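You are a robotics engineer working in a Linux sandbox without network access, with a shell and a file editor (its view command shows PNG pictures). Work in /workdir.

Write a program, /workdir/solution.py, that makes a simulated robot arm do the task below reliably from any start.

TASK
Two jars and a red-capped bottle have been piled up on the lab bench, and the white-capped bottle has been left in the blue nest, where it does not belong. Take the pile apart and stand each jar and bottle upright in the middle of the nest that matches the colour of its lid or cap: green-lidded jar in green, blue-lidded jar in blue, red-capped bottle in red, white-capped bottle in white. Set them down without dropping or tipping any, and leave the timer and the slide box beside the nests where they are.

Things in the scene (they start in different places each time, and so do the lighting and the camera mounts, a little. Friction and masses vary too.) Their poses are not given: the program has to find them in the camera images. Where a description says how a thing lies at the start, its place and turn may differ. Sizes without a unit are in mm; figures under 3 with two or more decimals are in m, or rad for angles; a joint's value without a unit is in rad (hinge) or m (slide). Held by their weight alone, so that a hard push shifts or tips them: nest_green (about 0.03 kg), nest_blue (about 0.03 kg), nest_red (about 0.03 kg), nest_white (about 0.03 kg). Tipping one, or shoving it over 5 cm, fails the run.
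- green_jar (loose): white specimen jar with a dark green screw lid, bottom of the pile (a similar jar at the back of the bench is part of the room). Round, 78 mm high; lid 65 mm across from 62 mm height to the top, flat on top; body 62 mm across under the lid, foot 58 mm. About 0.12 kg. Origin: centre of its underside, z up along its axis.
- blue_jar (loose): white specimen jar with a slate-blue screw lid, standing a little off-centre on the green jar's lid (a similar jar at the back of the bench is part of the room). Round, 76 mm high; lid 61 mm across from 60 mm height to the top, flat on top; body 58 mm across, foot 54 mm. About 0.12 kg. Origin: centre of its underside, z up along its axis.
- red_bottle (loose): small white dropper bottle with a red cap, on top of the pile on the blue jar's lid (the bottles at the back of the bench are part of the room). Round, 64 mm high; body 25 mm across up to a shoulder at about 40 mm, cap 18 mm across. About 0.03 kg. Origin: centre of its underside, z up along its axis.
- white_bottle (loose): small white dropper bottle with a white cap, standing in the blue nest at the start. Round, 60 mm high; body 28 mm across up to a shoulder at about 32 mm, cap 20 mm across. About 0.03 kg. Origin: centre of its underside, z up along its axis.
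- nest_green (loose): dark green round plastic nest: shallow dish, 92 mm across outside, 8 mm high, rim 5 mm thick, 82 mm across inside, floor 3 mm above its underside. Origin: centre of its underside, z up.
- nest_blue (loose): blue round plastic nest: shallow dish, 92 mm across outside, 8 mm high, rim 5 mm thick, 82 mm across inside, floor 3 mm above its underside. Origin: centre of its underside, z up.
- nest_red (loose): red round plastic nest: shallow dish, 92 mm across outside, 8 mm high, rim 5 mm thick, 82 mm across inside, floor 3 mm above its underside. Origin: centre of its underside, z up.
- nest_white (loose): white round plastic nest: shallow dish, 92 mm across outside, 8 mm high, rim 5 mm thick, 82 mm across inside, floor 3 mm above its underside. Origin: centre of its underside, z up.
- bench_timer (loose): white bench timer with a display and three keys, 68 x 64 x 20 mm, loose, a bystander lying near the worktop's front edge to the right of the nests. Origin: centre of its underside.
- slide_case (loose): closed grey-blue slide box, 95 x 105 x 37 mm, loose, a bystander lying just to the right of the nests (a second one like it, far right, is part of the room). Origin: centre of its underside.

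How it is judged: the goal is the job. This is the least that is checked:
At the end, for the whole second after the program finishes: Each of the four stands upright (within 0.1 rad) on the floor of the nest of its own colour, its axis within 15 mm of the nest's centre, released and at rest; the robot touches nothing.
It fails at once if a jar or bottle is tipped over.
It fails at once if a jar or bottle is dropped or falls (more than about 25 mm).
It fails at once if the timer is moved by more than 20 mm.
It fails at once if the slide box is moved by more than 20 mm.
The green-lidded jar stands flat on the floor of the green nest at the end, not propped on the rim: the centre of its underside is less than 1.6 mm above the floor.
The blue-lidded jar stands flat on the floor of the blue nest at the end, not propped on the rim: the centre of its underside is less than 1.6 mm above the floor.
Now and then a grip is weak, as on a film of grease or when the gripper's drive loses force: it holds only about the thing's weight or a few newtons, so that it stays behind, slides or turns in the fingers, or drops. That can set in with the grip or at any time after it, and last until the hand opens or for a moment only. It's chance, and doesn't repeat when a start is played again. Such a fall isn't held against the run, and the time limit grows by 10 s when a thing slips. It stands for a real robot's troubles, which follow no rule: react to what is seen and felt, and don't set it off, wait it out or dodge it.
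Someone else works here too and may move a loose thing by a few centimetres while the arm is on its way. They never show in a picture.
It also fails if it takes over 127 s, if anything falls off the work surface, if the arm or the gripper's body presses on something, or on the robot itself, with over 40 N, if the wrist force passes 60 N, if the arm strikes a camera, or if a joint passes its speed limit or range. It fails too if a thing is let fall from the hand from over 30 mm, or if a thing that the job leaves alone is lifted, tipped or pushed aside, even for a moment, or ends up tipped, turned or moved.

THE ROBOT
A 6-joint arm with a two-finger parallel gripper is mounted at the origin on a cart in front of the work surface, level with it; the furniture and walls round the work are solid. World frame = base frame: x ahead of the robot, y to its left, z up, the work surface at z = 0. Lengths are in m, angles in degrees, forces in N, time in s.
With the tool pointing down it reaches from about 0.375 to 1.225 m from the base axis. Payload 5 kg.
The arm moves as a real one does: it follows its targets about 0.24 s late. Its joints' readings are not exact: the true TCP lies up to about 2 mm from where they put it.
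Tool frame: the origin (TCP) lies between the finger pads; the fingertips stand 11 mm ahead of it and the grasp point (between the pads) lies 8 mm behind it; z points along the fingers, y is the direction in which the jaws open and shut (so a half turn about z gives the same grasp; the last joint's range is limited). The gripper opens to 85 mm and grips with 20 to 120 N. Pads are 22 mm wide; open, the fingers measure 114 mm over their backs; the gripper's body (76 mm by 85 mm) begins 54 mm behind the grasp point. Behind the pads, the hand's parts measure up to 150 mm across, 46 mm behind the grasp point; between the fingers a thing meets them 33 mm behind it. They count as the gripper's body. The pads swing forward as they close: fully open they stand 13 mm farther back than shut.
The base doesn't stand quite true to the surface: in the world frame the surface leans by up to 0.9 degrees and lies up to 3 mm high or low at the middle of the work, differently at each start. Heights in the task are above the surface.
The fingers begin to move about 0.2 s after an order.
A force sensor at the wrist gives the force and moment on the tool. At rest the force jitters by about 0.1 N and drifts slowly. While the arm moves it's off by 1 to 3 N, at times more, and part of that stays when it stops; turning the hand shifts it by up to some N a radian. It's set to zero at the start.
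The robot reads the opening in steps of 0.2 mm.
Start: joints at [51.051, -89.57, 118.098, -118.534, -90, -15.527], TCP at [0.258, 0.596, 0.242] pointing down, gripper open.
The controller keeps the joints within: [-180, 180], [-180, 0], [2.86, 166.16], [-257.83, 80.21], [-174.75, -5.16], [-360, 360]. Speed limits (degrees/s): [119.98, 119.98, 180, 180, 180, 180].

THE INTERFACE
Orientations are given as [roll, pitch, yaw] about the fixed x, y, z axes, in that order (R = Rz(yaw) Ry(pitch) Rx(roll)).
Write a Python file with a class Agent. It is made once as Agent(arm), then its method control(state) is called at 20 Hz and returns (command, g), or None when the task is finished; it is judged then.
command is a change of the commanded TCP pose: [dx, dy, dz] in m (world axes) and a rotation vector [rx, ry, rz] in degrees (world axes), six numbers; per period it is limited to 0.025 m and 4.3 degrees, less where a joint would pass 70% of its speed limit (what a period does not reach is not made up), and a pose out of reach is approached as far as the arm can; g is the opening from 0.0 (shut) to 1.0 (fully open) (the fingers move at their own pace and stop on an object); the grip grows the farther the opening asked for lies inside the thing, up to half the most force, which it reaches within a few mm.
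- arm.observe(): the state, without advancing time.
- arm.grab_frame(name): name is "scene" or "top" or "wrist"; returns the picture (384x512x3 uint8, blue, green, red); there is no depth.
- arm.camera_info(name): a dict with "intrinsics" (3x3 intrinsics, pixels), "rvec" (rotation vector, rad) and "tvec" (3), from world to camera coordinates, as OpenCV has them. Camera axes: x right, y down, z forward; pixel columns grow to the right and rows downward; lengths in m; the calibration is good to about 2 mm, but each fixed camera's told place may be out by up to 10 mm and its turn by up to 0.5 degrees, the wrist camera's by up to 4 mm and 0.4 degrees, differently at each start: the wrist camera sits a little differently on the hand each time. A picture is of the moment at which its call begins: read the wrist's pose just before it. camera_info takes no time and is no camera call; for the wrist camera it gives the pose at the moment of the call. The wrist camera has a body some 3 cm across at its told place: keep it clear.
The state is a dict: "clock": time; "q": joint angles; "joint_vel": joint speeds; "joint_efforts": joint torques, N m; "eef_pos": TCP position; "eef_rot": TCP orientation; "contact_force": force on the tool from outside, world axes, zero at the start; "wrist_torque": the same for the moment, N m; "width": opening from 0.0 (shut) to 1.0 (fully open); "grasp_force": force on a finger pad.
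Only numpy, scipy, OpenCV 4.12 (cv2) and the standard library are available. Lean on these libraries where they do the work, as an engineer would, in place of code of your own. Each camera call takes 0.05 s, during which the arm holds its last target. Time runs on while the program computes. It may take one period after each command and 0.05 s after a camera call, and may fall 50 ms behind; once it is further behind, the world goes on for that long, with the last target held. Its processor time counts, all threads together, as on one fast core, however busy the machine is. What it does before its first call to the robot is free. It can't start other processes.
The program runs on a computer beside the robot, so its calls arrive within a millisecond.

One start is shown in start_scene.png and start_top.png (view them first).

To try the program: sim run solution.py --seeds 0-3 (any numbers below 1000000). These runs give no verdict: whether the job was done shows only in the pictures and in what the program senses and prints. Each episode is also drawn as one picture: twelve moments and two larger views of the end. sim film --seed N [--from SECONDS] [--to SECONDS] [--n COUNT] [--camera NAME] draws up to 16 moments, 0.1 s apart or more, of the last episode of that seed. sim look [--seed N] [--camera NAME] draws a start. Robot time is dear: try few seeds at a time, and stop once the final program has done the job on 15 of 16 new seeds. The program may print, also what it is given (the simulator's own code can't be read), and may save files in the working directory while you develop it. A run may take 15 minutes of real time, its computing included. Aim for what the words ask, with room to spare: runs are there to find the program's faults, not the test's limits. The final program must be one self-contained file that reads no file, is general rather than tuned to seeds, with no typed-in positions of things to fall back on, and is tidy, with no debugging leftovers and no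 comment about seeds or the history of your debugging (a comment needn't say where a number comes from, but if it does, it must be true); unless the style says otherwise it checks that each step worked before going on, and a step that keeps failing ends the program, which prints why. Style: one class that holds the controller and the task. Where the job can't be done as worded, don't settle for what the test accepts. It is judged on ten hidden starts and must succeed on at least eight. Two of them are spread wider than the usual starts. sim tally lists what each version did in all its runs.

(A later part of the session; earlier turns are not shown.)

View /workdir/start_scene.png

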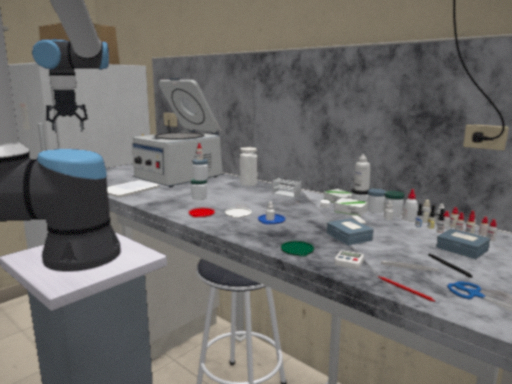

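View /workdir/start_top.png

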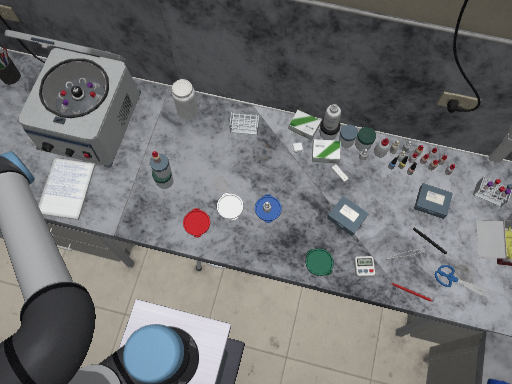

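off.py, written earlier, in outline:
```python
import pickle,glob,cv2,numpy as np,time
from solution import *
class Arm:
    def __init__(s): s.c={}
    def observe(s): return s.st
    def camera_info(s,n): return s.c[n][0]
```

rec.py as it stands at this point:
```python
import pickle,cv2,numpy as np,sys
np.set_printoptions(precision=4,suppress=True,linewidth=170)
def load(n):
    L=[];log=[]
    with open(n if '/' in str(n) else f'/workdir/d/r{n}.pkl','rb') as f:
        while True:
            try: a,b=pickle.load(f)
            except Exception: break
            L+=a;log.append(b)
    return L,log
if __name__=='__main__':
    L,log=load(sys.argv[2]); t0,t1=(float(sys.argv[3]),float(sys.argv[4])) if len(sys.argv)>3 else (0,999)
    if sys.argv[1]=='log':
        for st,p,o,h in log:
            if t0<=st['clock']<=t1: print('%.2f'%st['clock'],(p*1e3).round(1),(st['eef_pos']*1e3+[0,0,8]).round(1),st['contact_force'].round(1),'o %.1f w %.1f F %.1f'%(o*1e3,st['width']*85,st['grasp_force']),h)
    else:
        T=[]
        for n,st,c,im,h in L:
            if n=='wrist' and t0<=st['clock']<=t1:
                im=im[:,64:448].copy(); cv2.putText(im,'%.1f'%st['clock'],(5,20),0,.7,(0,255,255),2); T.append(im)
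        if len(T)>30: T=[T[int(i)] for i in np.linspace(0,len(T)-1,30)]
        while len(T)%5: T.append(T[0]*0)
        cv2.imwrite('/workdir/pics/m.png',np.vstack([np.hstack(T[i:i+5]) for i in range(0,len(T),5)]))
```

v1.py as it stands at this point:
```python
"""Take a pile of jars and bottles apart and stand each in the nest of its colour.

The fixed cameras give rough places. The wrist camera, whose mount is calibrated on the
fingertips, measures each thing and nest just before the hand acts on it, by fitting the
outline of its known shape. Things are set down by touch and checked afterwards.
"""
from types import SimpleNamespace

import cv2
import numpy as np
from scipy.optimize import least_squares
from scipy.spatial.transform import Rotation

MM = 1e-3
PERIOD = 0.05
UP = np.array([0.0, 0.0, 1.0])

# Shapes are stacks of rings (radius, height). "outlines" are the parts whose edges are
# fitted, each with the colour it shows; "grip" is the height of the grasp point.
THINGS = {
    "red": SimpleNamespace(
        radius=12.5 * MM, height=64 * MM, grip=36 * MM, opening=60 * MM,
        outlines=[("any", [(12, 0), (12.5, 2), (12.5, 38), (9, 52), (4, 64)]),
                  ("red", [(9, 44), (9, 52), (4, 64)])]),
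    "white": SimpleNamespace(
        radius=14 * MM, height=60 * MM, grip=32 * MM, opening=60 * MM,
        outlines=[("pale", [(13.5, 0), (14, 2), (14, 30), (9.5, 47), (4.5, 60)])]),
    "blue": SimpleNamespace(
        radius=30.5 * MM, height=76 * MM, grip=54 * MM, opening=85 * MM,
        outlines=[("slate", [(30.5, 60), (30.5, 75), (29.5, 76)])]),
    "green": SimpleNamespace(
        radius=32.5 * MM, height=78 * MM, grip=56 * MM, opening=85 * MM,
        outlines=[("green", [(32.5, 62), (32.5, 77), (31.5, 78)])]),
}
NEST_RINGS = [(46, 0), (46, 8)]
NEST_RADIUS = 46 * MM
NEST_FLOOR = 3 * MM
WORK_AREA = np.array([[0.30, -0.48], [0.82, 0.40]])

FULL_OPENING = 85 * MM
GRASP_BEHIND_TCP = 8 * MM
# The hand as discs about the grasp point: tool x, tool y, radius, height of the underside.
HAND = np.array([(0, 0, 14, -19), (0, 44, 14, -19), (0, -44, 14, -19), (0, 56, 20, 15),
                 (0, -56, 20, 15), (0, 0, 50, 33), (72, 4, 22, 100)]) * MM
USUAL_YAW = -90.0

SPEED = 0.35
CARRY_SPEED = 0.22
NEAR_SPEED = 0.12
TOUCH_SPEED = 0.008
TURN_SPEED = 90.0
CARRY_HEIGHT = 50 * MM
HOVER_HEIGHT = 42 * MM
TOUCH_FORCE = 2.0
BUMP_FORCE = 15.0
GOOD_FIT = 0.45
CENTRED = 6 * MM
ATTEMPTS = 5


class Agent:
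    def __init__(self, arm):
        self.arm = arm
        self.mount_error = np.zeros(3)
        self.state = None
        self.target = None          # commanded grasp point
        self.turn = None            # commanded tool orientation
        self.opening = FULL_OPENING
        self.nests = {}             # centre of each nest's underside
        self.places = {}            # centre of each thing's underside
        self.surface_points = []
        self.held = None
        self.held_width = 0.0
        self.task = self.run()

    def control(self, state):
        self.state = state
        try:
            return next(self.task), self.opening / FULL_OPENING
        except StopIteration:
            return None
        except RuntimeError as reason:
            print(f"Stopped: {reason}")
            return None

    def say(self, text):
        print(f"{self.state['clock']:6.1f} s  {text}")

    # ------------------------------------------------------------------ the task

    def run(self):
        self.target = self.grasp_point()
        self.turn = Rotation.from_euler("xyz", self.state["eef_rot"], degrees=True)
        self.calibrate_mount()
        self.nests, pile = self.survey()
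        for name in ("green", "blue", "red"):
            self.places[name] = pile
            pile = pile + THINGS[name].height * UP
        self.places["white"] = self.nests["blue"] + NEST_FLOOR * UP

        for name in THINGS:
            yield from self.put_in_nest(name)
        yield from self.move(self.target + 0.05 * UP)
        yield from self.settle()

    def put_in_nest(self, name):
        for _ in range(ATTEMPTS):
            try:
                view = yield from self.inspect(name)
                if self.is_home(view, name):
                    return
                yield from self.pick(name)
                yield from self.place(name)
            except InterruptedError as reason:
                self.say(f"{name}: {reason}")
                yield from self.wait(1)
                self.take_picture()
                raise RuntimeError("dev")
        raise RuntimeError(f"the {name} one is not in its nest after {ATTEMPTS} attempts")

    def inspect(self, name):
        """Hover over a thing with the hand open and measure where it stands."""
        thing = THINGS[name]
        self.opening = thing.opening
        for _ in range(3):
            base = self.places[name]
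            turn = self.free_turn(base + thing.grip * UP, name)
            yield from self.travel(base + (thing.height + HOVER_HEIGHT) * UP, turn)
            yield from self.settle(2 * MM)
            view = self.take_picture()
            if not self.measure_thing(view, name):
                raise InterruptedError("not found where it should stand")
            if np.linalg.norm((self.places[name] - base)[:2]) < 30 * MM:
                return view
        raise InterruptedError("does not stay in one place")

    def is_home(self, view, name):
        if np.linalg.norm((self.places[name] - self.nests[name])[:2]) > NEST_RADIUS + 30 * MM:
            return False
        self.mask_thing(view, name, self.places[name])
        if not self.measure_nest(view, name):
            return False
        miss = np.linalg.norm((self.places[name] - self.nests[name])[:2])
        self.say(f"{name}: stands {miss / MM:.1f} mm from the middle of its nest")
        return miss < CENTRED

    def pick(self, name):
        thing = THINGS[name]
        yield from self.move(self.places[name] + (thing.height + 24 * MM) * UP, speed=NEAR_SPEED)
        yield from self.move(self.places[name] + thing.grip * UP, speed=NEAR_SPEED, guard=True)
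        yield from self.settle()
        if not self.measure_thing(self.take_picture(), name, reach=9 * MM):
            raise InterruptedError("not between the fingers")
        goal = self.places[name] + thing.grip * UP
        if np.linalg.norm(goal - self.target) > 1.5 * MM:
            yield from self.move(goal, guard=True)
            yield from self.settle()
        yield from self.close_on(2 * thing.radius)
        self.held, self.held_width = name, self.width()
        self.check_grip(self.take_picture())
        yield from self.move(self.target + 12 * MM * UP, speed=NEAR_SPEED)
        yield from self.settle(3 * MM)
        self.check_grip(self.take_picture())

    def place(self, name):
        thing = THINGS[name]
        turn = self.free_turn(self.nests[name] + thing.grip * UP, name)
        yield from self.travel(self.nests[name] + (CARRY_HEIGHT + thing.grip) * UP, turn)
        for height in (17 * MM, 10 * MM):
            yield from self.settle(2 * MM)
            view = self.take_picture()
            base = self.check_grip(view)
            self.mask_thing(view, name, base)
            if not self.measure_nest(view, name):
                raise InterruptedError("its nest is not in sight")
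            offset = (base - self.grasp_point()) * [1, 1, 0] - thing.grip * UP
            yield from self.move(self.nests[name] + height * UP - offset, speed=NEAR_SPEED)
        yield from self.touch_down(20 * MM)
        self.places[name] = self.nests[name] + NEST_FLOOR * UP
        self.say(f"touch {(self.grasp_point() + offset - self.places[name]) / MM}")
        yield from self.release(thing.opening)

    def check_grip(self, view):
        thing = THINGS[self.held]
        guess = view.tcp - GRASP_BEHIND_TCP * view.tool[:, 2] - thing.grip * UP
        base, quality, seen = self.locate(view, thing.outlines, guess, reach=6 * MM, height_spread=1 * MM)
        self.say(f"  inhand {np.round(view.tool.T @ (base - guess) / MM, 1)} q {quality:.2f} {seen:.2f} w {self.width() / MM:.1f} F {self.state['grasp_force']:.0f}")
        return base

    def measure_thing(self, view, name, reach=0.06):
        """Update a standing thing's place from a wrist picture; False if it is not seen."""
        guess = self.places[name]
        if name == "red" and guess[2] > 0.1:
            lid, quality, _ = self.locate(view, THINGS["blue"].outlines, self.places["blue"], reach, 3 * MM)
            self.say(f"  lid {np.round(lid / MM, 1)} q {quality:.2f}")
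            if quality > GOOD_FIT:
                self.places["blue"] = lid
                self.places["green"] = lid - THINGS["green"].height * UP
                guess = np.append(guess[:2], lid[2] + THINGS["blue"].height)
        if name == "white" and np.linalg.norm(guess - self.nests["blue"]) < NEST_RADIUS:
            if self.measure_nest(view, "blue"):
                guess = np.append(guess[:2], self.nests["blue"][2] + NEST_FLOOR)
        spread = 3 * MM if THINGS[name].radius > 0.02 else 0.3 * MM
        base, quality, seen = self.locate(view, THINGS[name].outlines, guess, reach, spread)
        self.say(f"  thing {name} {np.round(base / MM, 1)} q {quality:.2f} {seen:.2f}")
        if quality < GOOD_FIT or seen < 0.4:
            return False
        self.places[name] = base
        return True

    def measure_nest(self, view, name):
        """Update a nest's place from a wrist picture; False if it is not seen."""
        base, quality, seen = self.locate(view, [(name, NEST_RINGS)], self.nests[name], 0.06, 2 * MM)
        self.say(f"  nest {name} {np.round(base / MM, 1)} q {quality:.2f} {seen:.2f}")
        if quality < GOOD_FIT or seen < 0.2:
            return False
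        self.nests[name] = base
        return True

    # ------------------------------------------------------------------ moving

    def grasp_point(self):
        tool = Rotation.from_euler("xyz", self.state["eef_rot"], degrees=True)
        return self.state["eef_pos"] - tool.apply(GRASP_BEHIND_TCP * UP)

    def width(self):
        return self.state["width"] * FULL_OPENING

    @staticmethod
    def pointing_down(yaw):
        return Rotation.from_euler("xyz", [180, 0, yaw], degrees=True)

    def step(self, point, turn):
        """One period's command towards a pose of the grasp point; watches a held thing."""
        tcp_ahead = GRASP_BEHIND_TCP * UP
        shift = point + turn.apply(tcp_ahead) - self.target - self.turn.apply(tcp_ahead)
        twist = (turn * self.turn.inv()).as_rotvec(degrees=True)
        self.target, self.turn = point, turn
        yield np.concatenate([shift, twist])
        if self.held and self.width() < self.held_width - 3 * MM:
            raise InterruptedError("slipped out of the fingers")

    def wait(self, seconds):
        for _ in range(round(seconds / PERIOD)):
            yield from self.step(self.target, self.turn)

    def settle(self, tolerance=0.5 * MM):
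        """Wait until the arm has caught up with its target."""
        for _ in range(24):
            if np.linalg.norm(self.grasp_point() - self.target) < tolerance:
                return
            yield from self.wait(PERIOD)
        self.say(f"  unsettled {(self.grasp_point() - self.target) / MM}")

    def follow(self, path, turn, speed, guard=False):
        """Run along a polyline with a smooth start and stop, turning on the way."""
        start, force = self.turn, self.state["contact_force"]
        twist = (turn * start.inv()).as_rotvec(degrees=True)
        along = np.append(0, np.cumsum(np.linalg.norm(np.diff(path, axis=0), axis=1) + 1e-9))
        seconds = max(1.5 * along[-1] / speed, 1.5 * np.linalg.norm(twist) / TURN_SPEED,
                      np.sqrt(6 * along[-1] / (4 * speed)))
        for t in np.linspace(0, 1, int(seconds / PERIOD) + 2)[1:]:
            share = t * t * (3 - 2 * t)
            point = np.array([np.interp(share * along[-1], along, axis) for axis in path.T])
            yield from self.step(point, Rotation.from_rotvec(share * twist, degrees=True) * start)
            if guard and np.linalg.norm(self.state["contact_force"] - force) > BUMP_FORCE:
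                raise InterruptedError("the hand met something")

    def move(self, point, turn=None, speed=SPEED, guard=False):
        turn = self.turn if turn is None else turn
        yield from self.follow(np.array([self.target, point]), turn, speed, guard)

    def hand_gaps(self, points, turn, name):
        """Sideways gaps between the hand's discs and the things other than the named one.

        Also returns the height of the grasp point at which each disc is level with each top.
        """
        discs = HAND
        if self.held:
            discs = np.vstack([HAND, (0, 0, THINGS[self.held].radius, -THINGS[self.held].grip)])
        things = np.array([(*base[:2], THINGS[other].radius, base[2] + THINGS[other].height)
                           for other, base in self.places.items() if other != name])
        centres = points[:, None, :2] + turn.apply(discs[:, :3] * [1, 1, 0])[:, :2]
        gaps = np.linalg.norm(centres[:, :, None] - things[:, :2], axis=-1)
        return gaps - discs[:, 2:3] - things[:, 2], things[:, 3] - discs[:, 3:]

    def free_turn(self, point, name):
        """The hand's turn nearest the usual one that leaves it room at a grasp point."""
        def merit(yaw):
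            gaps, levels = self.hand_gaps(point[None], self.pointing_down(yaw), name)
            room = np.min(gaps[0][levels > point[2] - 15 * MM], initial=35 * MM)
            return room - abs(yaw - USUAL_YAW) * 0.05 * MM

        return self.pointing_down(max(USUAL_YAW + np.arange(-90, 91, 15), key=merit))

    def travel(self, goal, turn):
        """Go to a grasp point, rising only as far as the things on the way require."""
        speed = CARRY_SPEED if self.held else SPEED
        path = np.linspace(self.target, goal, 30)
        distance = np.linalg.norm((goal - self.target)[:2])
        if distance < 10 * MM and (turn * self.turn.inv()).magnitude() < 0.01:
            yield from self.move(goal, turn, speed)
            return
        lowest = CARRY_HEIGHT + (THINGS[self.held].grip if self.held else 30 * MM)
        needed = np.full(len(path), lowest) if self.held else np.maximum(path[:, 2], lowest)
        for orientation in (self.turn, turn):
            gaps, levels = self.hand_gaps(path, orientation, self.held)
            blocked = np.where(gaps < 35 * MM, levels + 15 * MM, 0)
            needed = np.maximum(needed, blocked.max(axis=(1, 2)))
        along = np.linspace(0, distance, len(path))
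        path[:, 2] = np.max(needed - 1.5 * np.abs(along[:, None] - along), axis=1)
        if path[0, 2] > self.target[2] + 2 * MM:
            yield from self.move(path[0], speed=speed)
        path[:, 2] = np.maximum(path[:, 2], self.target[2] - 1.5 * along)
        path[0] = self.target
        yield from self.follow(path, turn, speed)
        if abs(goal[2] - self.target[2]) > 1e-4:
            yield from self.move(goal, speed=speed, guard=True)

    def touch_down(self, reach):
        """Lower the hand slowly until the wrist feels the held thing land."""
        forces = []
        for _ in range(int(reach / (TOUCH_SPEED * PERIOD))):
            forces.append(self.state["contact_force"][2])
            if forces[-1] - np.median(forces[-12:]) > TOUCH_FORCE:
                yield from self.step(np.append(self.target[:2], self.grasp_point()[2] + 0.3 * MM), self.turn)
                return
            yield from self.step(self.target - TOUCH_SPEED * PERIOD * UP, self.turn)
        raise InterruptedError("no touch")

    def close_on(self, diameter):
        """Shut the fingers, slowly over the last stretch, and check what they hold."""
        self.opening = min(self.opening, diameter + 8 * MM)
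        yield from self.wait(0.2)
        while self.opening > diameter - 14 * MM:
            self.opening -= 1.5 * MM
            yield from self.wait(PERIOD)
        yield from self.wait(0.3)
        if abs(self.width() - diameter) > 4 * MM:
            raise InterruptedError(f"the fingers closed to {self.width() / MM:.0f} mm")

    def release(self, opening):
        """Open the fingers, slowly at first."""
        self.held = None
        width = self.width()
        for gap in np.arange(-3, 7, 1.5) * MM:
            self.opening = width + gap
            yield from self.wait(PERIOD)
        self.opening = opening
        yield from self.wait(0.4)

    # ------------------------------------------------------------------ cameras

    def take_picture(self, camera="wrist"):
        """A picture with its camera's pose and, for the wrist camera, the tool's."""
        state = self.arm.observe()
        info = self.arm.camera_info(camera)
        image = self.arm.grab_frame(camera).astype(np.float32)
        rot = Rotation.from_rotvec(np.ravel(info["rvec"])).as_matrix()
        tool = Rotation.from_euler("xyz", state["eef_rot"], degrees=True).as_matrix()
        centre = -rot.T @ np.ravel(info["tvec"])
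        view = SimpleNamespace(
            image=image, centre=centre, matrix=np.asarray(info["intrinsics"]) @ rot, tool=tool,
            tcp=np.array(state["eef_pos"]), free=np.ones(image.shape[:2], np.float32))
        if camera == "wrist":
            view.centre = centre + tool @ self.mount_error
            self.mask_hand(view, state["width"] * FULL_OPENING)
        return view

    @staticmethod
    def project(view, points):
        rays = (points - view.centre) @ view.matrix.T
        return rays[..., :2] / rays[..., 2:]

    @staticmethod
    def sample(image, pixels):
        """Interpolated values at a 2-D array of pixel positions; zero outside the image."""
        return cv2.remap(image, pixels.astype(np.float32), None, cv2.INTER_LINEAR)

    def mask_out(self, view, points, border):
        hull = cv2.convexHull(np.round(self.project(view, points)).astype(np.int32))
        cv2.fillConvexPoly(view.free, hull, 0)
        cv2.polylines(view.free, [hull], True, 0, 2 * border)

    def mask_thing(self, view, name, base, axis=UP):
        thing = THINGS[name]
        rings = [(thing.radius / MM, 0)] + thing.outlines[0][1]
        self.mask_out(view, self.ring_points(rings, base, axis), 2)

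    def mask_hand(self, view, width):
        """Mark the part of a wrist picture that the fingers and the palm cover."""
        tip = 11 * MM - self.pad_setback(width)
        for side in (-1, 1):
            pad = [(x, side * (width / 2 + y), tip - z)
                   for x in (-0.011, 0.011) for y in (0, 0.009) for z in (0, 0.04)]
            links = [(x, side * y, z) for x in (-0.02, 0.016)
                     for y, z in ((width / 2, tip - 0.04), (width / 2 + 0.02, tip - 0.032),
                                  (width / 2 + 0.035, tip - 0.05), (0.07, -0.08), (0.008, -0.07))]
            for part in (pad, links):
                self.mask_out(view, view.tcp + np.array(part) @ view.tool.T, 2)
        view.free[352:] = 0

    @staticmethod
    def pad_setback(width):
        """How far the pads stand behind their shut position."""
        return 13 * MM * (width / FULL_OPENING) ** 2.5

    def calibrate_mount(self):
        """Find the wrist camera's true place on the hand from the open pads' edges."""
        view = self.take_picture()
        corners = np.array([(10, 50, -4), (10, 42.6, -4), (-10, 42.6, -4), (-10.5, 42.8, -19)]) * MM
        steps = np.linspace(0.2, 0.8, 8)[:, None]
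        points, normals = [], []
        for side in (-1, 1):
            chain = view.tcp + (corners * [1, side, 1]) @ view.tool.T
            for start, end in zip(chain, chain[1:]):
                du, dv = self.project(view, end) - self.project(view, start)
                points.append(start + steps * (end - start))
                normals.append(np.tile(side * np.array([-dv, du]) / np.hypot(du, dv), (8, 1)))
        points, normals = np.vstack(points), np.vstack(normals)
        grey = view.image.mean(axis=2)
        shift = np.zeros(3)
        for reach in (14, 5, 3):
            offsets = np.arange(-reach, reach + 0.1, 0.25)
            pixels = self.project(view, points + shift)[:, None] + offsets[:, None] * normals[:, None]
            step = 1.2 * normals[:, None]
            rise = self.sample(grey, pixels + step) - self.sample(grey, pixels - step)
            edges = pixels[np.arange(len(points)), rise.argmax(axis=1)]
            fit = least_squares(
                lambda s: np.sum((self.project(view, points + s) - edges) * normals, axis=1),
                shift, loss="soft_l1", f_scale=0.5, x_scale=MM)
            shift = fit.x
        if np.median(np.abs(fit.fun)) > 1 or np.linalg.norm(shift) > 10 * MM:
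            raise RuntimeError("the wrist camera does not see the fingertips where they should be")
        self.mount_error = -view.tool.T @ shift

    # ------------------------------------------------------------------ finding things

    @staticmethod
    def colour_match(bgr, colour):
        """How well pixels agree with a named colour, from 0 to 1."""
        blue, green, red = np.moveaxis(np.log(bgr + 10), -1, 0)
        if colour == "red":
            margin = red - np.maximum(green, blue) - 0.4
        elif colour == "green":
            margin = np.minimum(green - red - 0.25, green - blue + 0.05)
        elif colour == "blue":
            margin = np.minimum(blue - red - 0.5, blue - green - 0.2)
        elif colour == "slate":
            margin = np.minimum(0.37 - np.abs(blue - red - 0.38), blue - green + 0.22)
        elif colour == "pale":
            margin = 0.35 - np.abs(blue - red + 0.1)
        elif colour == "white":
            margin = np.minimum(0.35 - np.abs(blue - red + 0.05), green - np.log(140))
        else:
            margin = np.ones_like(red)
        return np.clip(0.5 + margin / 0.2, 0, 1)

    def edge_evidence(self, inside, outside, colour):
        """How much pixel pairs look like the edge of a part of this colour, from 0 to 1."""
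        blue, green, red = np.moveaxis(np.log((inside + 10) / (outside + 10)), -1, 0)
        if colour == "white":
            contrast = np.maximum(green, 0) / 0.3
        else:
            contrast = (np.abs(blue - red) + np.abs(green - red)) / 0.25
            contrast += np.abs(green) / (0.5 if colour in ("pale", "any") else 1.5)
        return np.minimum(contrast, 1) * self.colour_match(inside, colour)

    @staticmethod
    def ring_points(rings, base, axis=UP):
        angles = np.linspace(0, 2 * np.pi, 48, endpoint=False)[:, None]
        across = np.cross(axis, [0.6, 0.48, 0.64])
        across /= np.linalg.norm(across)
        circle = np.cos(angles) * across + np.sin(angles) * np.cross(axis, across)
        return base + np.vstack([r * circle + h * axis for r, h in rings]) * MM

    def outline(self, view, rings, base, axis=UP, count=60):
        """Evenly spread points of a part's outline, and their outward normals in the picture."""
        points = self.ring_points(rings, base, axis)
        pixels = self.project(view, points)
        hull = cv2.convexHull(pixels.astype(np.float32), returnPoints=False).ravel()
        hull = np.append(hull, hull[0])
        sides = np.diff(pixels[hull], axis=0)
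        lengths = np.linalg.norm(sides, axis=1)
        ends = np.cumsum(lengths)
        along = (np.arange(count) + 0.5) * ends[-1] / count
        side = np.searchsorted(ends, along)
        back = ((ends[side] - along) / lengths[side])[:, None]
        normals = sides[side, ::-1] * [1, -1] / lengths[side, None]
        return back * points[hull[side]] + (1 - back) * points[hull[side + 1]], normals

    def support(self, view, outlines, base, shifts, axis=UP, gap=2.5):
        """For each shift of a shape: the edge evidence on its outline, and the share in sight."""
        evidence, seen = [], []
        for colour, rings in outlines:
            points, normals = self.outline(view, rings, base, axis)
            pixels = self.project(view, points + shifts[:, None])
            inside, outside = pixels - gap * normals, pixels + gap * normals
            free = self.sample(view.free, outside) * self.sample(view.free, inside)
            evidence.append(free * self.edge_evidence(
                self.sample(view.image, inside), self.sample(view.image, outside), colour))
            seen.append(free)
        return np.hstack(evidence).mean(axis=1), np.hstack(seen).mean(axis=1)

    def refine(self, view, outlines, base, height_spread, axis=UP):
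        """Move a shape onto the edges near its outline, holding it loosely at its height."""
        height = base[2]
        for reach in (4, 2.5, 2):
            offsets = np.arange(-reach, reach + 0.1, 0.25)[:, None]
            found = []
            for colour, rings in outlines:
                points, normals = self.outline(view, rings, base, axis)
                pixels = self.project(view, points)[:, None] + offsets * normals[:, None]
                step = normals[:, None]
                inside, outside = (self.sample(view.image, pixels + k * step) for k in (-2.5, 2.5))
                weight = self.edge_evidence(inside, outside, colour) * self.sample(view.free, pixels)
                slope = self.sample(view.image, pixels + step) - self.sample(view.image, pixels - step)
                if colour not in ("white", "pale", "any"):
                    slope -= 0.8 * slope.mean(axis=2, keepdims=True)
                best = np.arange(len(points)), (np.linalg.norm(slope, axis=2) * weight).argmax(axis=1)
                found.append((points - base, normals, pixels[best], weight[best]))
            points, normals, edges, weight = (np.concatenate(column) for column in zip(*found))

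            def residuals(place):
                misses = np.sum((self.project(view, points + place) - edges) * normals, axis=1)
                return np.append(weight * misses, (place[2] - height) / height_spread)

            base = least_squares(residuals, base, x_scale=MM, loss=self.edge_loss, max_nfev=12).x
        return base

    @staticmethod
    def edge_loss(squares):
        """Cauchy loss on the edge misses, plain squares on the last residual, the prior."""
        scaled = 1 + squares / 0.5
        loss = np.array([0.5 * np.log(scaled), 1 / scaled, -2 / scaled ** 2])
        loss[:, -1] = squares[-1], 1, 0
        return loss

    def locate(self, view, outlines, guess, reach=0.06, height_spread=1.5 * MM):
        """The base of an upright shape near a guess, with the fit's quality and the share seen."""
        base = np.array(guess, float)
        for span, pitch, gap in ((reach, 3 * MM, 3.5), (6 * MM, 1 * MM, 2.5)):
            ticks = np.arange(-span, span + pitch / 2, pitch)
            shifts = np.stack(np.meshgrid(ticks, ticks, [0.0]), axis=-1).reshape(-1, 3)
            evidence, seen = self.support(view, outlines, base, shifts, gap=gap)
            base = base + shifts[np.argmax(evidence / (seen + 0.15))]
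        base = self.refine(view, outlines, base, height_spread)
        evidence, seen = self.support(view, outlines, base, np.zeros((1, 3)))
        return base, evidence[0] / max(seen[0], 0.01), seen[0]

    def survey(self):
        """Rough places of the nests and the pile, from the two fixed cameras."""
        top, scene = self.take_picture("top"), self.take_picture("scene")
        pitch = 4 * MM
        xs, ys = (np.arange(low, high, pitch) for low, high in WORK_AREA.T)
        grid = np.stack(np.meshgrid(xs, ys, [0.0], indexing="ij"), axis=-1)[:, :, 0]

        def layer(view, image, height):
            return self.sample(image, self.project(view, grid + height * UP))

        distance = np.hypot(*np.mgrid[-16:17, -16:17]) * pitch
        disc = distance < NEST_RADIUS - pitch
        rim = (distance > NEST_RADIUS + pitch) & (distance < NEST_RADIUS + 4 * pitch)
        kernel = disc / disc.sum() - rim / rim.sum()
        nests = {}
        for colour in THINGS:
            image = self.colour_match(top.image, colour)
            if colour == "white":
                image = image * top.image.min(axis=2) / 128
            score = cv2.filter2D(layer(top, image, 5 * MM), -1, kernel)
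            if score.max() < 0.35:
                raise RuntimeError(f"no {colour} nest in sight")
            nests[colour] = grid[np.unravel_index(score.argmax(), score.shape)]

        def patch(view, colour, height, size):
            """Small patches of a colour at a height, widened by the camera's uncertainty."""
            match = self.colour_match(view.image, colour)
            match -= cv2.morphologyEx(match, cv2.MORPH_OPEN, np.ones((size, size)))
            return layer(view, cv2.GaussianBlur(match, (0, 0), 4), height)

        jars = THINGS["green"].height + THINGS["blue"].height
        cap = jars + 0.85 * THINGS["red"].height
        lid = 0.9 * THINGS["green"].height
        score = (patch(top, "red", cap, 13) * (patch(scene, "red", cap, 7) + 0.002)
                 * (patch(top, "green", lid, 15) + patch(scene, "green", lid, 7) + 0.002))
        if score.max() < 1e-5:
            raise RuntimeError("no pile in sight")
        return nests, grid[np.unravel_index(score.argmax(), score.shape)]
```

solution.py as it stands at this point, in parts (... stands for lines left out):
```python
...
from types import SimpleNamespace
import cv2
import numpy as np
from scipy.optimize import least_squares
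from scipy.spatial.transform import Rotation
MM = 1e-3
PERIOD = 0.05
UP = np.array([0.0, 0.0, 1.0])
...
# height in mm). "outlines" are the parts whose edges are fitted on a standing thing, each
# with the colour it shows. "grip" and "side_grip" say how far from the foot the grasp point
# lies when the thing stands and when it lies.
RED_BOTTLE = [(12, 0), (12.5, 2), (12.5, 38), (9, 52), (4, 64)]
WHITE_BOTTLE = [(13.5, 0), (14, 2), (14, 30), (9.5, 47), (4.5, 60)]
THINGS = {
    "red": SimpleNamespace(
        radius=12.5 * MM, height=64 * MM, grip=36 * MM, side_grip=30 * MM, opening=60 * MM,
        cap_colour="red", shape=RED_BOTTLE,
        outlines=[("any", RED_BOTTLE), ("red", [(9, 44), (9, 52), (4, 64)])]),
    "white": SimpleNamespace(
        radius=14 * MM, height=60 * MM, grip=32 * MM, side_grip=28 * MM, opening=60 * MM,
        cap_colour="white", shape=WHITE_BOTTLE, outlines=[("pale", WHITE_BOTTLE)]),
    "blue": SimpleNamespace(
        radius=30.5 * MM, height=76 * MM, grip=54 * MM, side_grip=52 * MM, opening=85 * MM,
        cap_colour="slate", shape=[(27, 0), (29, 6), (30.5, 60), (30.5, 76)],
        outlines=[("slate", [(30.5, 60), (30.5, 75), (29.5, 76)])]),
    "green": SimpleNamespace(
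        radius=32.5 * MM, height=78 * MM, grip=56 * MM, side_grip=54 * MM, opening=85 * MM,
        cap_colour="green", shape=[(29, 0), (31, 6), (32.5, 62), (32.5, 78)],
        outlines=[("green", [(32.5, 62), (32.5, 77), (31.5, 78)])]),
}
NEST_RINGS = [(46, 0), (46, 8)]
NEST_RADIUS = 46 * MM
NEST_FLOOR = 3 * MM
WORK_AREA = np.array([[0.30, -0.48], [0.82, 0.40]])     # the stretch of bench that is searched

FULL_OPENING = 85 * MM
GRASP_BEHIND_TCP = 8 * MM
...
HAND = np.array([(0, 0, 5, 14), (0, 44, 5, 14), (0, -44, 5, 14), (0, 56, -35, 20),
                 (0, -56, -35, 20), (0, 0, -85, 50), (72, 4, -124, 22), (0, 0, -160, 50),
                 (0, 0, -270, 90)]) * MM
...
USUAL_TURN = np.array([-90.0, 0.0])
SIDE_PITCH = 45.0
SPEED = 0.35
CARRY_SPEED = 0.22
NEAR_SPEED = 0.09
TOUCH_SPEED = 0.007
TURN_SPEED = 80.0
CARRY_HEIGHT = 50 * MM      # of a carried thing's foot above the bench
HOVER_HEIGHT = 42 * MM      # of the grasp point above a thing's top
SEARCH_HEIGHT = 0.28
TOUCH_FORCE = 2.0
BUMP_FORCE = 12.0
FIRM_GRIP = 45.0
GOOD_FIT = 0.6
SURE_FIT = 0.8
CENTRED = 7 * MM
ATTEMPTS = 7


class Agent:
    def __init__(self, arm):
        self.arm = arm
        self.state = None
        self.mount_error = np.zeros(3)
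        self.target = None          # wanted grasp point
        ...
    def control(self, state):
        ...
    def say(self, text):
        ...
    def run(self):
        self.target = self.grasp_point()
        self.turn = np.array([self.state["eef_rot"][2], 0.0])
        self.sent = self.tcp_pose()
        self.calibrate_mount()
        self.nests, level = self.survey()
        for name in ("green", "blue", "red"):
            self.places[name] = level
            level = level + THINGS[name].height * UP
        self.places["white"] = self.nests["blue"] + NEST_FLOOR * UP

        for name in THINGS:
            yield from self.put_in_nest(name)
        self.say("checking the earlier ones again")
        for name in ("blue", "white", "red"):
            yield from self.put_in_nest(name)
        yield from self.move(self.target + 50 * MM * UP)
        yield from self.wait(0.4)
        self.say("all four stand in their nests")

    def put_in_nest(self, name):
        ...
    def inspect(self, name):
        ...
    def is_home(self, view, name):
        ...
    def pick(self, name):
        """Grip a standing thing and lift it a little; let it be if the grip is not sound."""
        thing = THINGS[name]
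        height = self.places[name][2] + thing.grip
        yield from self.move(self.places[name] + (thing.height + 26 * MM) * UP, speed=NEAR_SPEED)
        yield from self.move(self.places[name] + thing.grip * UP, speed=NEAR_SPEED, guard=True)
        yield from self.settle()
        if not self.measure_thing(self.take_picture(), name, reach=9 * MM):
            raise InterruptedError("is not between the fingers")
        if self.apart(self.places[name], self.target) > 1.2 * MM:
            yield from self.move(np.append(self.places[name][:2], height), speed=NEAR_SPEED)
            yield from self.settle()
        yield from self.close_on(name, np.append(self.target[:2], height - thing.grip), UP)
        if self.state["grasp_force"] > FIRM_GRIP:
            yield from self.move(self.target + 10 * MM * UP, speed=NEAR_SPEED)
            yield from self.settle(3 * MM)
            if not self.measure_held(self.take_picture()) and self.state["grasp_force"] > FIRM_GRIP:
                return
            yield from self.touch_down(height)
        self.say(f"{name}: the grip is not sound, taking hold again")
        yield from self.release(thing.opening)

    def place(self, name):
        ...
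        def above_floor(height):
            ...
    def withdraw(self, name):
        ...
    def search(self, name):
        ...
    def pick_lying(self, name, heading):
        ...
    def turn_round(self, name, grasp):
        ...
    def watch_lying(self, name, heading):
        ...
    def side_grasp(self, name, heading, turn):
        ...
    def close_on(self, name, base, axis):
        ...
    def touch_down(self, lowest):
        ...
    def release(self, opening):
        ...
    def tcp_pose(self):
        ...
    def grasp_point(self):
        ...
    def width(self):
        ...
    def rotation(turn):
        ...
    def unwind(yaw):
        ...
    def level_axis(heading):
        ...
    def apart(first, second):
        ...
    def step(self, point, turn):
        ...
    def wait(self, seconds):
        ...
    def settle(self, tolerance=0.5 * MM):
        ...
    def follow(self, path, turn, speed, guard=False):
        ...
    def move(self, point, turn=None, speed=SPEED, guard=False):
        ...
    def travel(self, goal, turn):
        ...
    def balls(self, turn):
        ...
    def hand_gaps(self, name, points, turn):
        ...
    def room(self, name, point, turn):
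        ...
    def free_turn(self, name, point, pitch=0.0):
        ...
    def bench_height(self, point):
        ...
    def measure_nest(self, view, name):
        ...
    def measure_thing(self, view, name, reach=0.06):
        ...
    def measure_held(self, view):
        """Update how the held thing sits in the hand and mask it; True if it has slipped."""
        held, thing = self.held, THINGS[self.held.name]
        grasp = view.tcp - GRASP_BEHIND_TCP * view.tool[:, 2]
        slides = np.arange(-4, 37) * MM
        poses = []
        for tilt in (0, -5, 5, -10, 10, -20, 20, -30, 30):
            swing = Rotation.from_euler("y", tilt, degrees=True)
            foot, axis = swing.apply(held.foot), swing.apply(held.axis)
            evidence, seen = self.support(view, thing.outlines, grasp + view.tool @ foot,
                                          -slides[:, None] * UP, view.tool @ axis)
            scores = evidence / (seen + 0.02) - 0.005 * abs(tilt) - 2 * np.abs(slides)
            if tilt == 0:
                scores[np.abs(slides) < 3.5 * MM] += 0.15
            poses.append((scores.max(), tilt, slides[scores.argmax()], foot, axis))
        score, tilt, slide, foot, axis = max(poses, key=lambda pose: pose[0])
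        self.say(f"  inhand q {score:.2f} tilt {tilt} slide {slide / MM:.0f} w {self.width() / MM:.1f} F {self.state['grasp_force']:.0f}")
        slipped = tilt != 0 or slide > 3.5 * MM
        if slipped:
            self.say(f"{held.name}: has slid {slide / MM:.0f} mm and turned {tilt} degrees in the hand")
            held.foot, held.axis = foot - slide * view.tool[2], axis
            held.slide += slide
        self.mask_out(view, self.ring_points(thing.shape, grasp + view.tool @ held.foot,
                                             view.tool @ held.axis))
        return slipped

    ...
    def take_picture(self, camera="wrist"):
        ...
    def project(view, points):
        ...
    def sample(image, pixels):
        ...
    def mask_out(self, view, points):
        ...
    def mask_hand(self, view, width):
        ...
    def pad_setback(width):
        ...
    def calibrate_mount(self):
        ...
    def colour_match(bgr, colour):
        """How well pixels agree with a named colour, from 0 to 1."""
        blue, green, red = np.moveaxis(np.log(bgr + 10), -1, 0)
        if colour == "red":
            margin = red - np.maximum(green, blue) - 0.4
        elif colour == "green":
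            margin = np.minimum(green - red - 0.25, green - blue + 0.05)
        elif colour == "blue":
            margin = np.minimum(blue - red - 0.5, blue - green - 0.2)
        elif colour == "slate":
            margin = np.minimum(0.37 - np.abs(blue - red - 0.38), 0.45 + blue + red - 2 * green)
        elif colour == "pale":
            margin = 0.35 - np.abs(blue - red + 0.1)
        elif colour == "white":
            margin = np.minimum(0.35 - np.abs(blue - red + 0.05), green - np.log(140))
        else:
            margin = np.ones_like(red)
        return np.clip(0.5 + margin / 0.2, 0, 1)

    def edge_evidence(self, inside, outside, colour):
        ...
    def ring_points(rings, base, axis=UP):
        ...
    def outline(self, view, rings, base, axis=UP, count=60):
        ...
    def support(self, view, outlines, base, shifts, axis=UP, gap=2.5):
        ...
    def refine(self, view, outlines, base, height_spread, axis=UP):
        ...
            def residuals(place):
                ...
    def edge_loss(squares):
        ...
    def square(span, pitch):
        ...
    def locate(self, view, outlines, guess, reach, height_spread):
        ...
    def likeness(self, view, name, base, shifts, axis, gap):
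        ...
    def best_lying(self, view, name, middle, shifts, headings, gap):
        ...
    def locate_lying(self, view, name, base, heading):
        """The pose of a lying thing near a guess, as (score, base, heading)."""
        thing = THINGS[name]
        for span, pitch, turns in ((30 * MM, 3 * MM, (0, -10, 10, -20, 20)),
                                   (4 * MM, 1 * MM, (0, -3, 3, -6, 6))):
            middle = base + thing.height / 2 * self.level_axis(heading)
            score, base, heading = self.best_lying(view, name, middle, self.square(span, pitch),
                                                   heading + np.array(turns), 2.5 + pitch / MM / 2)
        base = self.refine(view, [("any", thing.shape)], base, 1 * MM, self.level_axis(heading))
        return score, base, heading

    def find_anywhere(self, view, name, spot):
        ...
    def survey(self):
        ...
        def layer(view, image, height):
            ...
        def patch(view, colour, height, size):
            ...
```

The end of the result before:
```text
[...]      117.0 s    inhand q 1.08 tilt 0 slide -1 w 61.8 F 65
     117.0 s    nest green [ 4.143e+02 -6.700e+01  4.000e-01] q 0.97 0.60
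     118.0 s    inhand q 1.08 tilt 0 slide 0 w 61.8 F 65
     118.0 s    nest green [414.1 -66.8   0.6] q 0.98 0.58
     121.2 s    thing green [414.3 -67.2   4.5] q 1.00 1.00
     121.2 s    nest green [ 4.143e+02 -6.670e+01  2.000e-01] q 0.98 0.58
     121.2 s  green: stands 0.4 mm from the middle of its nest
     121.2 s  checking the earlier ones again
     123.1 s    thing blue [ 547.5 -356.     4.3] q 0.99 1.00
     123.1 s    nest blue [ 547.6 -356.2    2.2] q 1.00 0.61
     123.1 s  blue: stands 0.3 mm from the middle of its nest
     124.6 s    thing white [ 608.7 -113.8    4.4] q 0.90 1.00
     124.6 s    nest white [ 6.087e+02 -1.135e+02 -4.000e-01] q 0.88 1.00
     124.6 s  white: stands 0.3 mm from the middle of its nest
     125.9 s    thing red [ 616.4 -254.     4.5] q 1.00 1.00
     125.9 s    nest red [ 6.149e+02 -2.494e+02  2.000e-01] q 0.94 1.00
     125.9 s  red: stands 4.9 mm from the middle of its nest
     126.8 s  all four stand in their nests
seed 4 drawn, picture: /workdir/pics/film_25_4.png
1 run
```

```bash
cd /workdir; cp d/r55043.pkl d/drop4b.pkl; cat > off3.py <<'E'
from off import *
from rec import load
import solution as S, io, contextlib
from types import SimpleNamespace as NS
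for f in sorted(glob.glob('d/r*.pkl')):
    L,log=load(f); arm=Arm(); arm.st=L[0][1]; arm.c={l[0]:l[2:4] for l in L[:3]}
    a=Agent(arm); a.state=arm.st; a.calibrate_mount(); a.nests,p=a.survey(); a.say=lambda t:msgs.append(t)
    def V(l): arm.st=l[1]; arm.c['wrist']=l[2:4]; a.state=l[1]; return a.take_picture()
    a.places={'green':p,'blue':p+.078*UP,'red':p+.154*UP}; msgs=[]
    for l in L[3:5]: a.measure_thing(V(l),'red')
    for l in L[5:]:
        z=l[1]['eef_pos']
        if not l[4] and a.apart(z,p)<.04 and .115<z[2]<.2 and l[1]['width']>.95: a.measure_thing(V(l),'blue')
    print(f,*[m[8:] for m in msgs],sep='\n   ')
    o=[]
    for l in L[3:]:
        if l[4] and abs(abs(l[1]['eef_rot'][1]))<3:
            msgs=[]; a.held=NS(name=l[4],slide=0,axis=-UP,foot=THINGS[l[4]].grip*UP); a.measure_held(V(l)); w=msgs[0].split(); o.append(f"{l[4][0]}:{w[2]}/{w[4]}/{w[6]}")
    print('  ',*o)
E
python3 - <<'E'
s=open('solution.py').read()
def R(a,b):
    global s
    assert a in s,a
    s=s.replace(a,b)
R("np.minimum(green - red - 0.25, green - blue + 0.05)","np.minimum(np.minimum(green - red - 0.15, 2 * green - blue - red - 0.25), green - blue + 0.2)")
R('[("slate", [(30.5, 60), (30.5, 75), (29.5, 76)])]','[("slate", [(30.5, 60), (30.5, 75.5)]), ("slate", [(30.2, 75.5)])]')
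R('[("green", [(32.5, 62), (32.5, 77), (31.5, 78)])]','[("green", [(32.5, 62), (32.5, 77.5)]), ("green", [(32.2, 77.5)])]')
R('''        base = self.refine(view, [("any", thing.shape)], base, 1 * MM, self.level_axis(heading))
''','''        base[2] = self.bench_height(base) + thing.radius + 1 * MM
        base = self.refine(view, [("any", thing.shape)], base, 0.5 * MM, self.level_axis(heading))
''')
open('solution.py','w').write(s)
E
python3 off3.py
```

```text
d/r20080.pkl
   blue [500.9 164.6  79.5] q 0.85 1.00
   red [498.2 167.1 155.4] q 1.00 1.00
   blue [500.6 164.1  80.6] q 0.81 1.00
   red [497.7 166.3 156.6] q 0.94 1.00
   blue [500.8 164.3  80.4] q 0.99 1.00
   blue [500.6 164.   80.2] q 0.90 0.59
   r:1.10/0/0 r:1.10/0/0 r:1.11/0/0 r:1.11/0/0 w:1.09/0/-1 w:1.08/0/-1 w:1.11/0/-1 w:1.09/0/0 b:1.03/0/2 b:1.04/0/2 b:1.03/0/2 b:1.03/0/2 g:0.98/0/2 g:0.95/0/3 g:0.94/0/3 g:0.94/0/3
d/r21712.pkl
   blue [589.7 143.6  74.6] q 0.80 1.00
   red [597.8 143.8 150.6] q 1.00 1.00
   blue [589.2 143.6  75. ] q 0.73 0.88
   red [597.4 143.8 151. ] q 0.99 1.00
   blue [589.6 143.5  74.8] q 0.94 1.00
   blue [589.2 143.5  75.6] q 0.88 0.59
   r:1.11/0/0 r:1.11/0/0 r:1.11/0/0 r:1.11/0/0 w:1.08/0/-2 w:1.07/0/-2 w:1.10/0/-2 w:1.09/0/-3 b:0.93/0/1 b:0.95/0/1 b:0.94/0/1 b:0.94/0/1 g:0.95/0/0 g:0.90/0/0 g:0.91/0/1 g:0.93/0/1
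d/r22595.pkl
   blue [396.3 215.6  71.8] q 0.86 1.00
   red [398.7 208.2 147.8] q 1.00 1.00
   blue [395.5 215.7  71.7] q 0.80 0.92
   red [397.9 208.8 147.4] q 1.00 1.00
   blue [395.5 215.5  71.9] q 0.97 1.00
   blue [395.  215.4  72.5] q 0.90 0.59
   r:1.11/0/0 r:1.11/0/0 r:1.11/0/0 r:1.11/0/0 w:1.11/0/-1 w:1.05/0/-1 w:0.97/0/-1 w:0.98/0/-1 b:0.89/0/1 b:0.89/0/2 b:0.87/0/1 b:0.87/0/2 g:1.02/0/2 g:0.99/0/1 g:1.04/0/1 g:1.02/0/1
d/r33014.pkl
   blue [573.1 295.7  79. ] q 0.99 1.00
   red [572.6 287.3 155. ] q 1.00 1.00
   blue [573.1 295.8  79.8] q 0.83 1.00
   red [572.6 287.7 155.5] q 1.00 1.00
   blue [573.  295.8  79.7] q 0.98 1.00
   blue [573.  295.5  80.5] q 0.91 0.58
   r:1.11/0/0 r:1.11/0/0 r:1.11/0/0 r:1.11/0/0 w:1.10/0/-1 w:1.10/0/-1 w:1.11/0/-1 w:1.11/0/-1 b:0.93/0/1 b:0.92/0/1 b:0.91/0/-3 b:0.93/0/-3 g:1.02/0/1 g:1.00/0/1 g:1.02/0/1 g:1.03/0/0
d/r55043.pkl
   blue [601.1  43.8  76.8] q 0.85 1.00
   red [600.   45.9 152.8] q 1.00 1.00
   blue [600.5  43.8  77.7] q 0.82 1.00
   red [599.3  46.6 153.3] q 1.00 1.00
   blue [600.6  43.7  77.6] q 0.99 1.00
   blue [600.3  43.6  78.1] q 0.98 0.56
   r:1.11/0/0 w:1.11/0/-2 w:1.10/0/-1 w:1.09/0/-1 b:1.06/0/0 b:1.07/0/0 b:1.07/0/0 b:1.07/0/0 g:1.07/0/1 g:1.04/0/0 g:1.03/0/0 g:1.05/0/1 g:1.04/0/1 g:1.02/0/1
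d/r63552.pkl
   blue [671.1 115.9  77.4] q 0.84 1.00
   red [680.2 113.2 153.4] q 1.00 1.00
   blue [670.6 116.   78.1] q 0.78 0.86
   red [679.9 113.4 154.1] q 1.00 1.00
   blue [670.8 115.9  78. ] q 0.99 1.00
   blue [670.5 115.8  78.1] q 0.92 0.56
   r:1.11/0/0 r:1.11/0/0 w:1.11/0/0 w:1.11/0/0 b:1.06/0/1 b:1.06/0/1 g:1.03/0/1 g:1.05/0/2
d/r90630.pkl
   blue [570.6 100.4  77.4] q 0.87 1.00
   red [566.8  99.8 153.3] q 1.00 1.00
   blue [569.9 100.2  78.5] q 0.81 0.96
   red [566.1 100.1 154.2] q 1.00 1.00
   blue [569.9 100.2  78.4] q 1.00 1.00
   blue [569.6 100.   78.7] q 0.95 0.59
   r:1.11/0/0 r:1.11/0/0 r:1.11/0/0 r:1.11/0/0 w:1.11/0/-1 w:1.10/0/-1 w:1.08/0/-1 w:1.07/0/-1 b:1.03/0/1 b:1.04/0/1 b:1.00/0/1 b:0.99/0/1 g:1.00/0/2 g:1.00/0/2 g:1.00/0/2 g:0.99/0/2
d/r9236.pkl
   blue [479.9 166.8  73.2] q 0.83 1.00
   red [475.3 167.3 149.2] q 1.00 1.00
   blue [479.5 166.6  74.3] q 0.80 0.95
   red [475.1 167.4 150.2] q 1.00 1.00
   blue [479.7 166.5  74.4] q 0.99 1.00
   blue [479.6 166.3  75.3] q 0.92 0.59
   r:1.11/0/0 r:1.11/0/0 r:1.11/0/-1 r:1.11/0/0 w:1.10/0/-2 w:1.11/0/-2 w:1.11/0/-2 w:1.11/0/-2 b:1.06/0/-1 b:1.05/0/-1 b:1.06/0/-1 b:1.06/0/-1 g:1.04/0/1 g:1.01/0/1 g:0.98/0/0 g:0.98/0/1
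```

```bash
cd /workdir; python3 - <<'E'
s=open('solution.py').read()
def R(a,b):
    global s
    assert a in s,a
    s=s.replace(a,b)
R("scores[np.abs(slides) < 3.5 * MM] += 0.15","scores[np.abs(slides) < SLIP] += 0.1")
R("slide > 3.5 * MM","slide > SLIP")
R("CENTRED = 7 * MM\n","CENTRED = 7 * MM\nSLIP = 4.5 * MM\n")
R("self.target + 10 * MM * UP, speed=NEAR_SPEED","self.target + 12 * MM * UP, speed=NEAR_SPEED")
R("grip=36 * MM","grip=37 * MM")
R('''        self.say("checking the earlier ones again")
        for name in ("blue", "white", "red"):
            yield from self.put_in_nest(name)
''','''        for name in ("blue", "white", "red"):
            if self.state["clock"] < TIME_LIMIT - 6:
                yield from self.put_in_nest(name)
''')
R("ATTEMPTS = 7\n","ATTEMPTS = 7\nTIME_LIMIT = 127.0\n")
open('solution.py','w').write(s)
E
cat > off4.py <<'E'
from off import *
from rec import load
from types import SimpleNamespace as NS
for f in sorted(glob.glob('d/p*.pkl')):
    D=pickle.load(open(f,'rb')); arm=Arm(); arm.st=D['st']; arm.c=D
    a=Agent(arm); a.calibrate_mount(); n,p=a.survey(); print([v[:2] for v in n.values()],p[:2])
for f in sorted(glob.glob('d/r*.pkl'))[:4]:
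  L,log=load(f); arm=Arm(); arm.st=L[0][1]; arm.c={l[0]:l[2:4] for l in L[:3]}
  a=Agent(arm); a.state=arm.st; a.calibrate_mount(); a.say=lambda t:msgs.append(t)
  def V(l): arm.st=l[1]; arm.c['wrist']=l[2:4]; a.state=l[1]; return a.take_picture()
  for sl,ti in ((9,0),(22,0),(0,-20),(0,10)):
    o=[]
    for l in [l for l in L[3:] if l[4]][1::2]:
        msgs=[]; r=Rotation.from_euler('y',-ti,degrees=True)
        a.held=NS(name=l[4],slide=0,axis=r.apply(-UP),foot=r.apply((THINGS[l[4]].grip-sl*MM)*UP)); a.measure_held(V(l)); w=msgs[0].split(); o.append(f"{l[4][0]}:{w[2]}/{w[4]}/{w[6]}")
    print(sl,ti,'  ',*o)
E
python3 off4.py
cat > inject2.txt <<'E'
_B3=Agent
class Agent(_B3):
    left=()
    def close_on(s,name,base,axis):
        yield from super().close_on(name,base,axis)
        if name in STAY and name not in s.left:
            s.left+=(name,); s.held=None; s.opening=2*THINGS[name].radius+4*MM
            yield from s.wait(.4); yield from s.move(s.target+12*MM*UP,speed=.05)
            raise InterruptedError("INJECTED STAY")
E
cat solution.py recorder.txt inject.txt inject2.txt > dev.py; echo "DROP=('white','green'); FRAC=.5; STAY=('red',)" >> dev.py; sim run dev.py --seeds 5,8 | sed 's/array//g; s/np.float64//g' > o.txt;  grep -v -E "  nest|  thing|inhand q 1" o.txt
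```

```text
[array([ 0.616, -0.136]), array([ 0.488, -0.076]), array([ 0.52 , -0.236]), array([0.652, 0.06 ])] [0.576 0.292]
[array([ 0.6  , -0.368]), array([0.464, 0.004]), array([ 0.444, -0.272]), array([ 0.708, -0.136])] [0.388 0.192]
[array([0.692, 0.048]), array([ 0.612, -0.284]), array([ 0.488, -0.228]), array([ 0.4  , -0.096])] [0.592 0.148]
[array([ 0.572, -0.308]), array([ 0.42, -0.2 ]), array([ 0.576, -0.144]), array([0.712, 0.004])] [0.64  0.068]
[array([ 0.604, -0.244]), array([ 0.604, -0.116]), array([ 0.54 , -0.352]), array([ 0.408, -0.064])] [0.584 0.044]
[array([ 0.636, -0.308]), array([ 0.544, -0.18 ]), array([ 0.644, -0.084]), array([ 0.444, -0.284])] [0.56 0.1 ]
[array([ 0.444, -0.088]), array([ 0.436, -0.264]), array([0.588, 0.008]), array([ 0.576, -0.304])] [0.668 0.108]
[array([ 0.488, -0.02 ]), array([ 0.644, -0.296]), array([ 0.604, -0.088]), array([ 0.516, -0.348])] [0.492 0.164]
[array([ 0.524, -0.264]), array([ 0.424, -0.072]), array([ 0.564, -0.14 ]), array([ 0.396, -0.368])] [0.472 0.152]
[array([ 0.52 , -0.036]), array([ 0.592, -0.3  ]), array([ 0.448, -0.176]), array([ 0.624, -0.144])] [0.564 0.292]
[array([ 0.524, -0.364]), array([ 0.472, -0.236]), array([ 0.72 , -0.036]), array([ 0.512, -0.012])] [0.516 0.28 ]
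[array([ 0.5  , -0.024]), array([ 0.528, -0.392]), array([ 0.412, -0.116]), array([ 0.544, -0.236])] [0.548 0.06 ]
9 0    r:0.94/0/8 r:0.95/0/8 w:0.92/0/8 w:0.92/0/8 b:0.89/-5/3 b:0.89/-5/3 g:0.87/-5/3 g:0.86/-5/3
22 0    r:0.91/0/21 r:0.92/0/21 w:0.96/0/-3 w:0.96/0/-3 b:0.87/-5/13 b:0.87/-5/12 g:0.81/-5/13 g:0.84/-5/13
0 -20    r:0.85/-20/-1 r:0.86/-20/0 w:0.83/-20/-1 w:0.84/-20/0 b:0.79/-20/2 b:0.78/-20/2 g:0.70/-20/3 g:0.69/-20/3
0 10    r:0.94/5/-1 r:0.93/5/-2 w:0.88/10/-1 w:0.89/10/0 b:0.89/5/-3 b:0.89/5/-4 g:0.85/5/-3 g:0.85/5/-4
9 0    r:0.95/0/7 r:0.95/0/7 w:0.91/0/7 w:0.93/0/6 b:0.81/-5/1 b:0.77/-5/1 g:0.80/-5/2 g:0.77/-5/2
22 0    r:0.92/0/20 r:0.92/0/20 w:0.89/0/20 w:0.91/0/20 b:0.77/-5/11 b:0.76/-5/12 g:0.75/-10/1 g:0.73/0/23
0 -20    r:0.86/-20/-1 r:0.86/-20/-1 w:0.82/-20/-2 w:0.84/-20/-3 b:0.70/-20/1 b:0.69/-20/1 g:0.65/-20/0 g:0.68/-20/1
0 10    r:0.91/10/-1 r:0.91/10/-1 w:0.87/10/-2 w:0.89/10/-3 b:0.75/10/1 b:0.74/10/1 g:0.77/5/-3 g:0.73/5/-4
9 0    r:0.95/0/7 r:0.95/0/7 w:0.91/0/8 w:0.81/0/8 b:0.75/-5/3 b:0.73/-5/3 g:0.84/-5/0 g:0.85/-5/0
22 0    r:0.92/0/20 r:0.92/0/20 w:0.85/0/21 w:0.90/0/-4 b:0.72/-5/13 b:0.70/-5/12 g:0.81/0/23 g:0.82/0/24
0 -20    r:0.86/-20/0 r:0.86/-20/0 w:0.80/-20/-1 w:0.73/-20/-1 b:0.64/-20/2 b:0.62/-20/2 g:0.74/-20/1 g:0.77/-20/1
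0 10    r:0.91/10/0 r:0.93/5/-3 w:0.85/10/-1 w:0.78/10/-1 b:0.76/5/-4 b:0.74/5/-4 g:0.81/5/-4 g:0.82/10/1
9 0    r:0.95/0/6 r:0.95/0/7 w:0.94/0/8 w:0.94/0/8 b:0.76/-5/2 b:0.77/0/6 g:0.86/-5/1 g:0.88/0/4
22 0    r:0.93/0/19 r:0.92/0/20 w:0.91/0/21 w:0.92/0/21 b:0.75/0/19 b:0.75/0/19 g:0.84/-5/11 g:0.83/-5/11
0 -20    r:0.86/-20/-1 r:0.86/-20/0 w:0.85/-20/-1 w:0.86/-20/-1 b:0.70/-10/10 b:0.69/-10/9 g:0.75/-20/1 g:0.78/-20/0
0 10    r:0.91/10/-1 r:0.92/5/-3 w:0.90/10/-1 w:0.91/10/-1 b:0.73/5/-4 b:0.73/10/-3 g:0.82/5/-4 g:0.86/5/-4
seed 5: ran (20.7 s, 3.55 s of it while the program computed)
  peaks (forces smoothed over 0.04 s; joint_speed as a share of its limit): {'wrist_N': 2.91, 'joint_speed': 0.29}
  printed:
    /workdir/d/r63552.pkl
       7.8 s  red: INJECTED STAY
       9.9 s    search [(0.26, ([415.,   2.,  11.]), (311.0)), (0.63, ([468., -33.,   0.]), None), (-0.03, ([688., 111., 154.]), None), (-0.05, ([637.,  82.,  78.]), None)]
      11.8 s    search [(0.19, ([399.,   1.,  12.]), (322.0)), (0.79, ([784., 187.,  -0.]), None), (0.56, ([684., 114., 154.]), None), (-0.05, ([637.,  82.,  78.]), None)]
      13.9 s    search [(0.0, ([238., -34.,  12.]), (0.0)), (-0.05, ([300.,  -4.,   0.]), None), (-0.05, ([637.,  82., 154.]), None), (-0.05, ([637.,  82.,  78.]), None)]
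      16.4 s    search [(0.44, ([406.,  -7.,  10.]), (323.0)), (0.6, ([ 437., -120.,   -1.]), None), (-0.05, ([637.,  82., 154.]), None), (-0.05, ([637.,  82.,  78.]), None)]
      18.6 s    search [(0.71, ([ 399., -397.,    9.]), (229.0)), (0.68, ([484., -93.,  -3.]), None), (-0.05, ([637.,  82., 154.]), None), (-0.05, ([637.,  82.,  78.]), None)]
      18.6 s  stopped: the red one is nowhere to be seen
seed 8: ran (19.89 s, 2.69 s of it while the program computed)
  peaks (forces smoothed over 0.04 s; joint_speed as a share of its limit): {'wrist_N': 3.95, 'joint_speed': 0.29}
  printed:
    /workdir/d/r9236.pkl
       7.8 s  red: INJECTED STAY
       9.9 s    search [(0.0, ([ 237., -127.,   11.]), (0.0)), (0.05, ([479., 235.,  -2.]), None), (0.01, ([473., 171., 150.]), None), (-0.05, ([446., 132.,  74.]), None)]
      11.4 s    search [(0.03, ([488., 313.,  10.]), (188.0)), (-0.05, ([ 300., -184.,   -1.]), None), (-0.05, ([446., 132., 150.]), None), (-0.05, ([446., 132.,  74.]), None)]
      13.3 s    search [(0.14, ([422., 101.,  11.]), (127.0)), (0.52, ([405., 152.,  -2.]), None), (0.39, ([474., 167., 150.]), None), (-0.05, ([446., 132.,  74.]), None)]
      15.7 s    search [(0.14, ([ 573., -182.,   12.]), (207.0)), (0.5, ([ 520., -212.,   -1.]), None), (-0.05, ([446., 132., 150.]), None), (-0.05, ([446., 132.,  74.]), None)]
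      17.8 s    search [(0.66, ([ 584., -191.,   11.]), (202.0)), (0.47, ([ 525., -305.,   -1.]), None), (-0.05, ([446., 132., 150.]), None), (-0.05, ([446., 132.,  74.]), None)]
      17.8 s  stopped: the red one is nowhere to be seen
seed 5 drawn, picture: /workdir/pics/film_27_5.png
seed 8 drawn, picture: /workdir/pics/film_27_8.png
2 run
```

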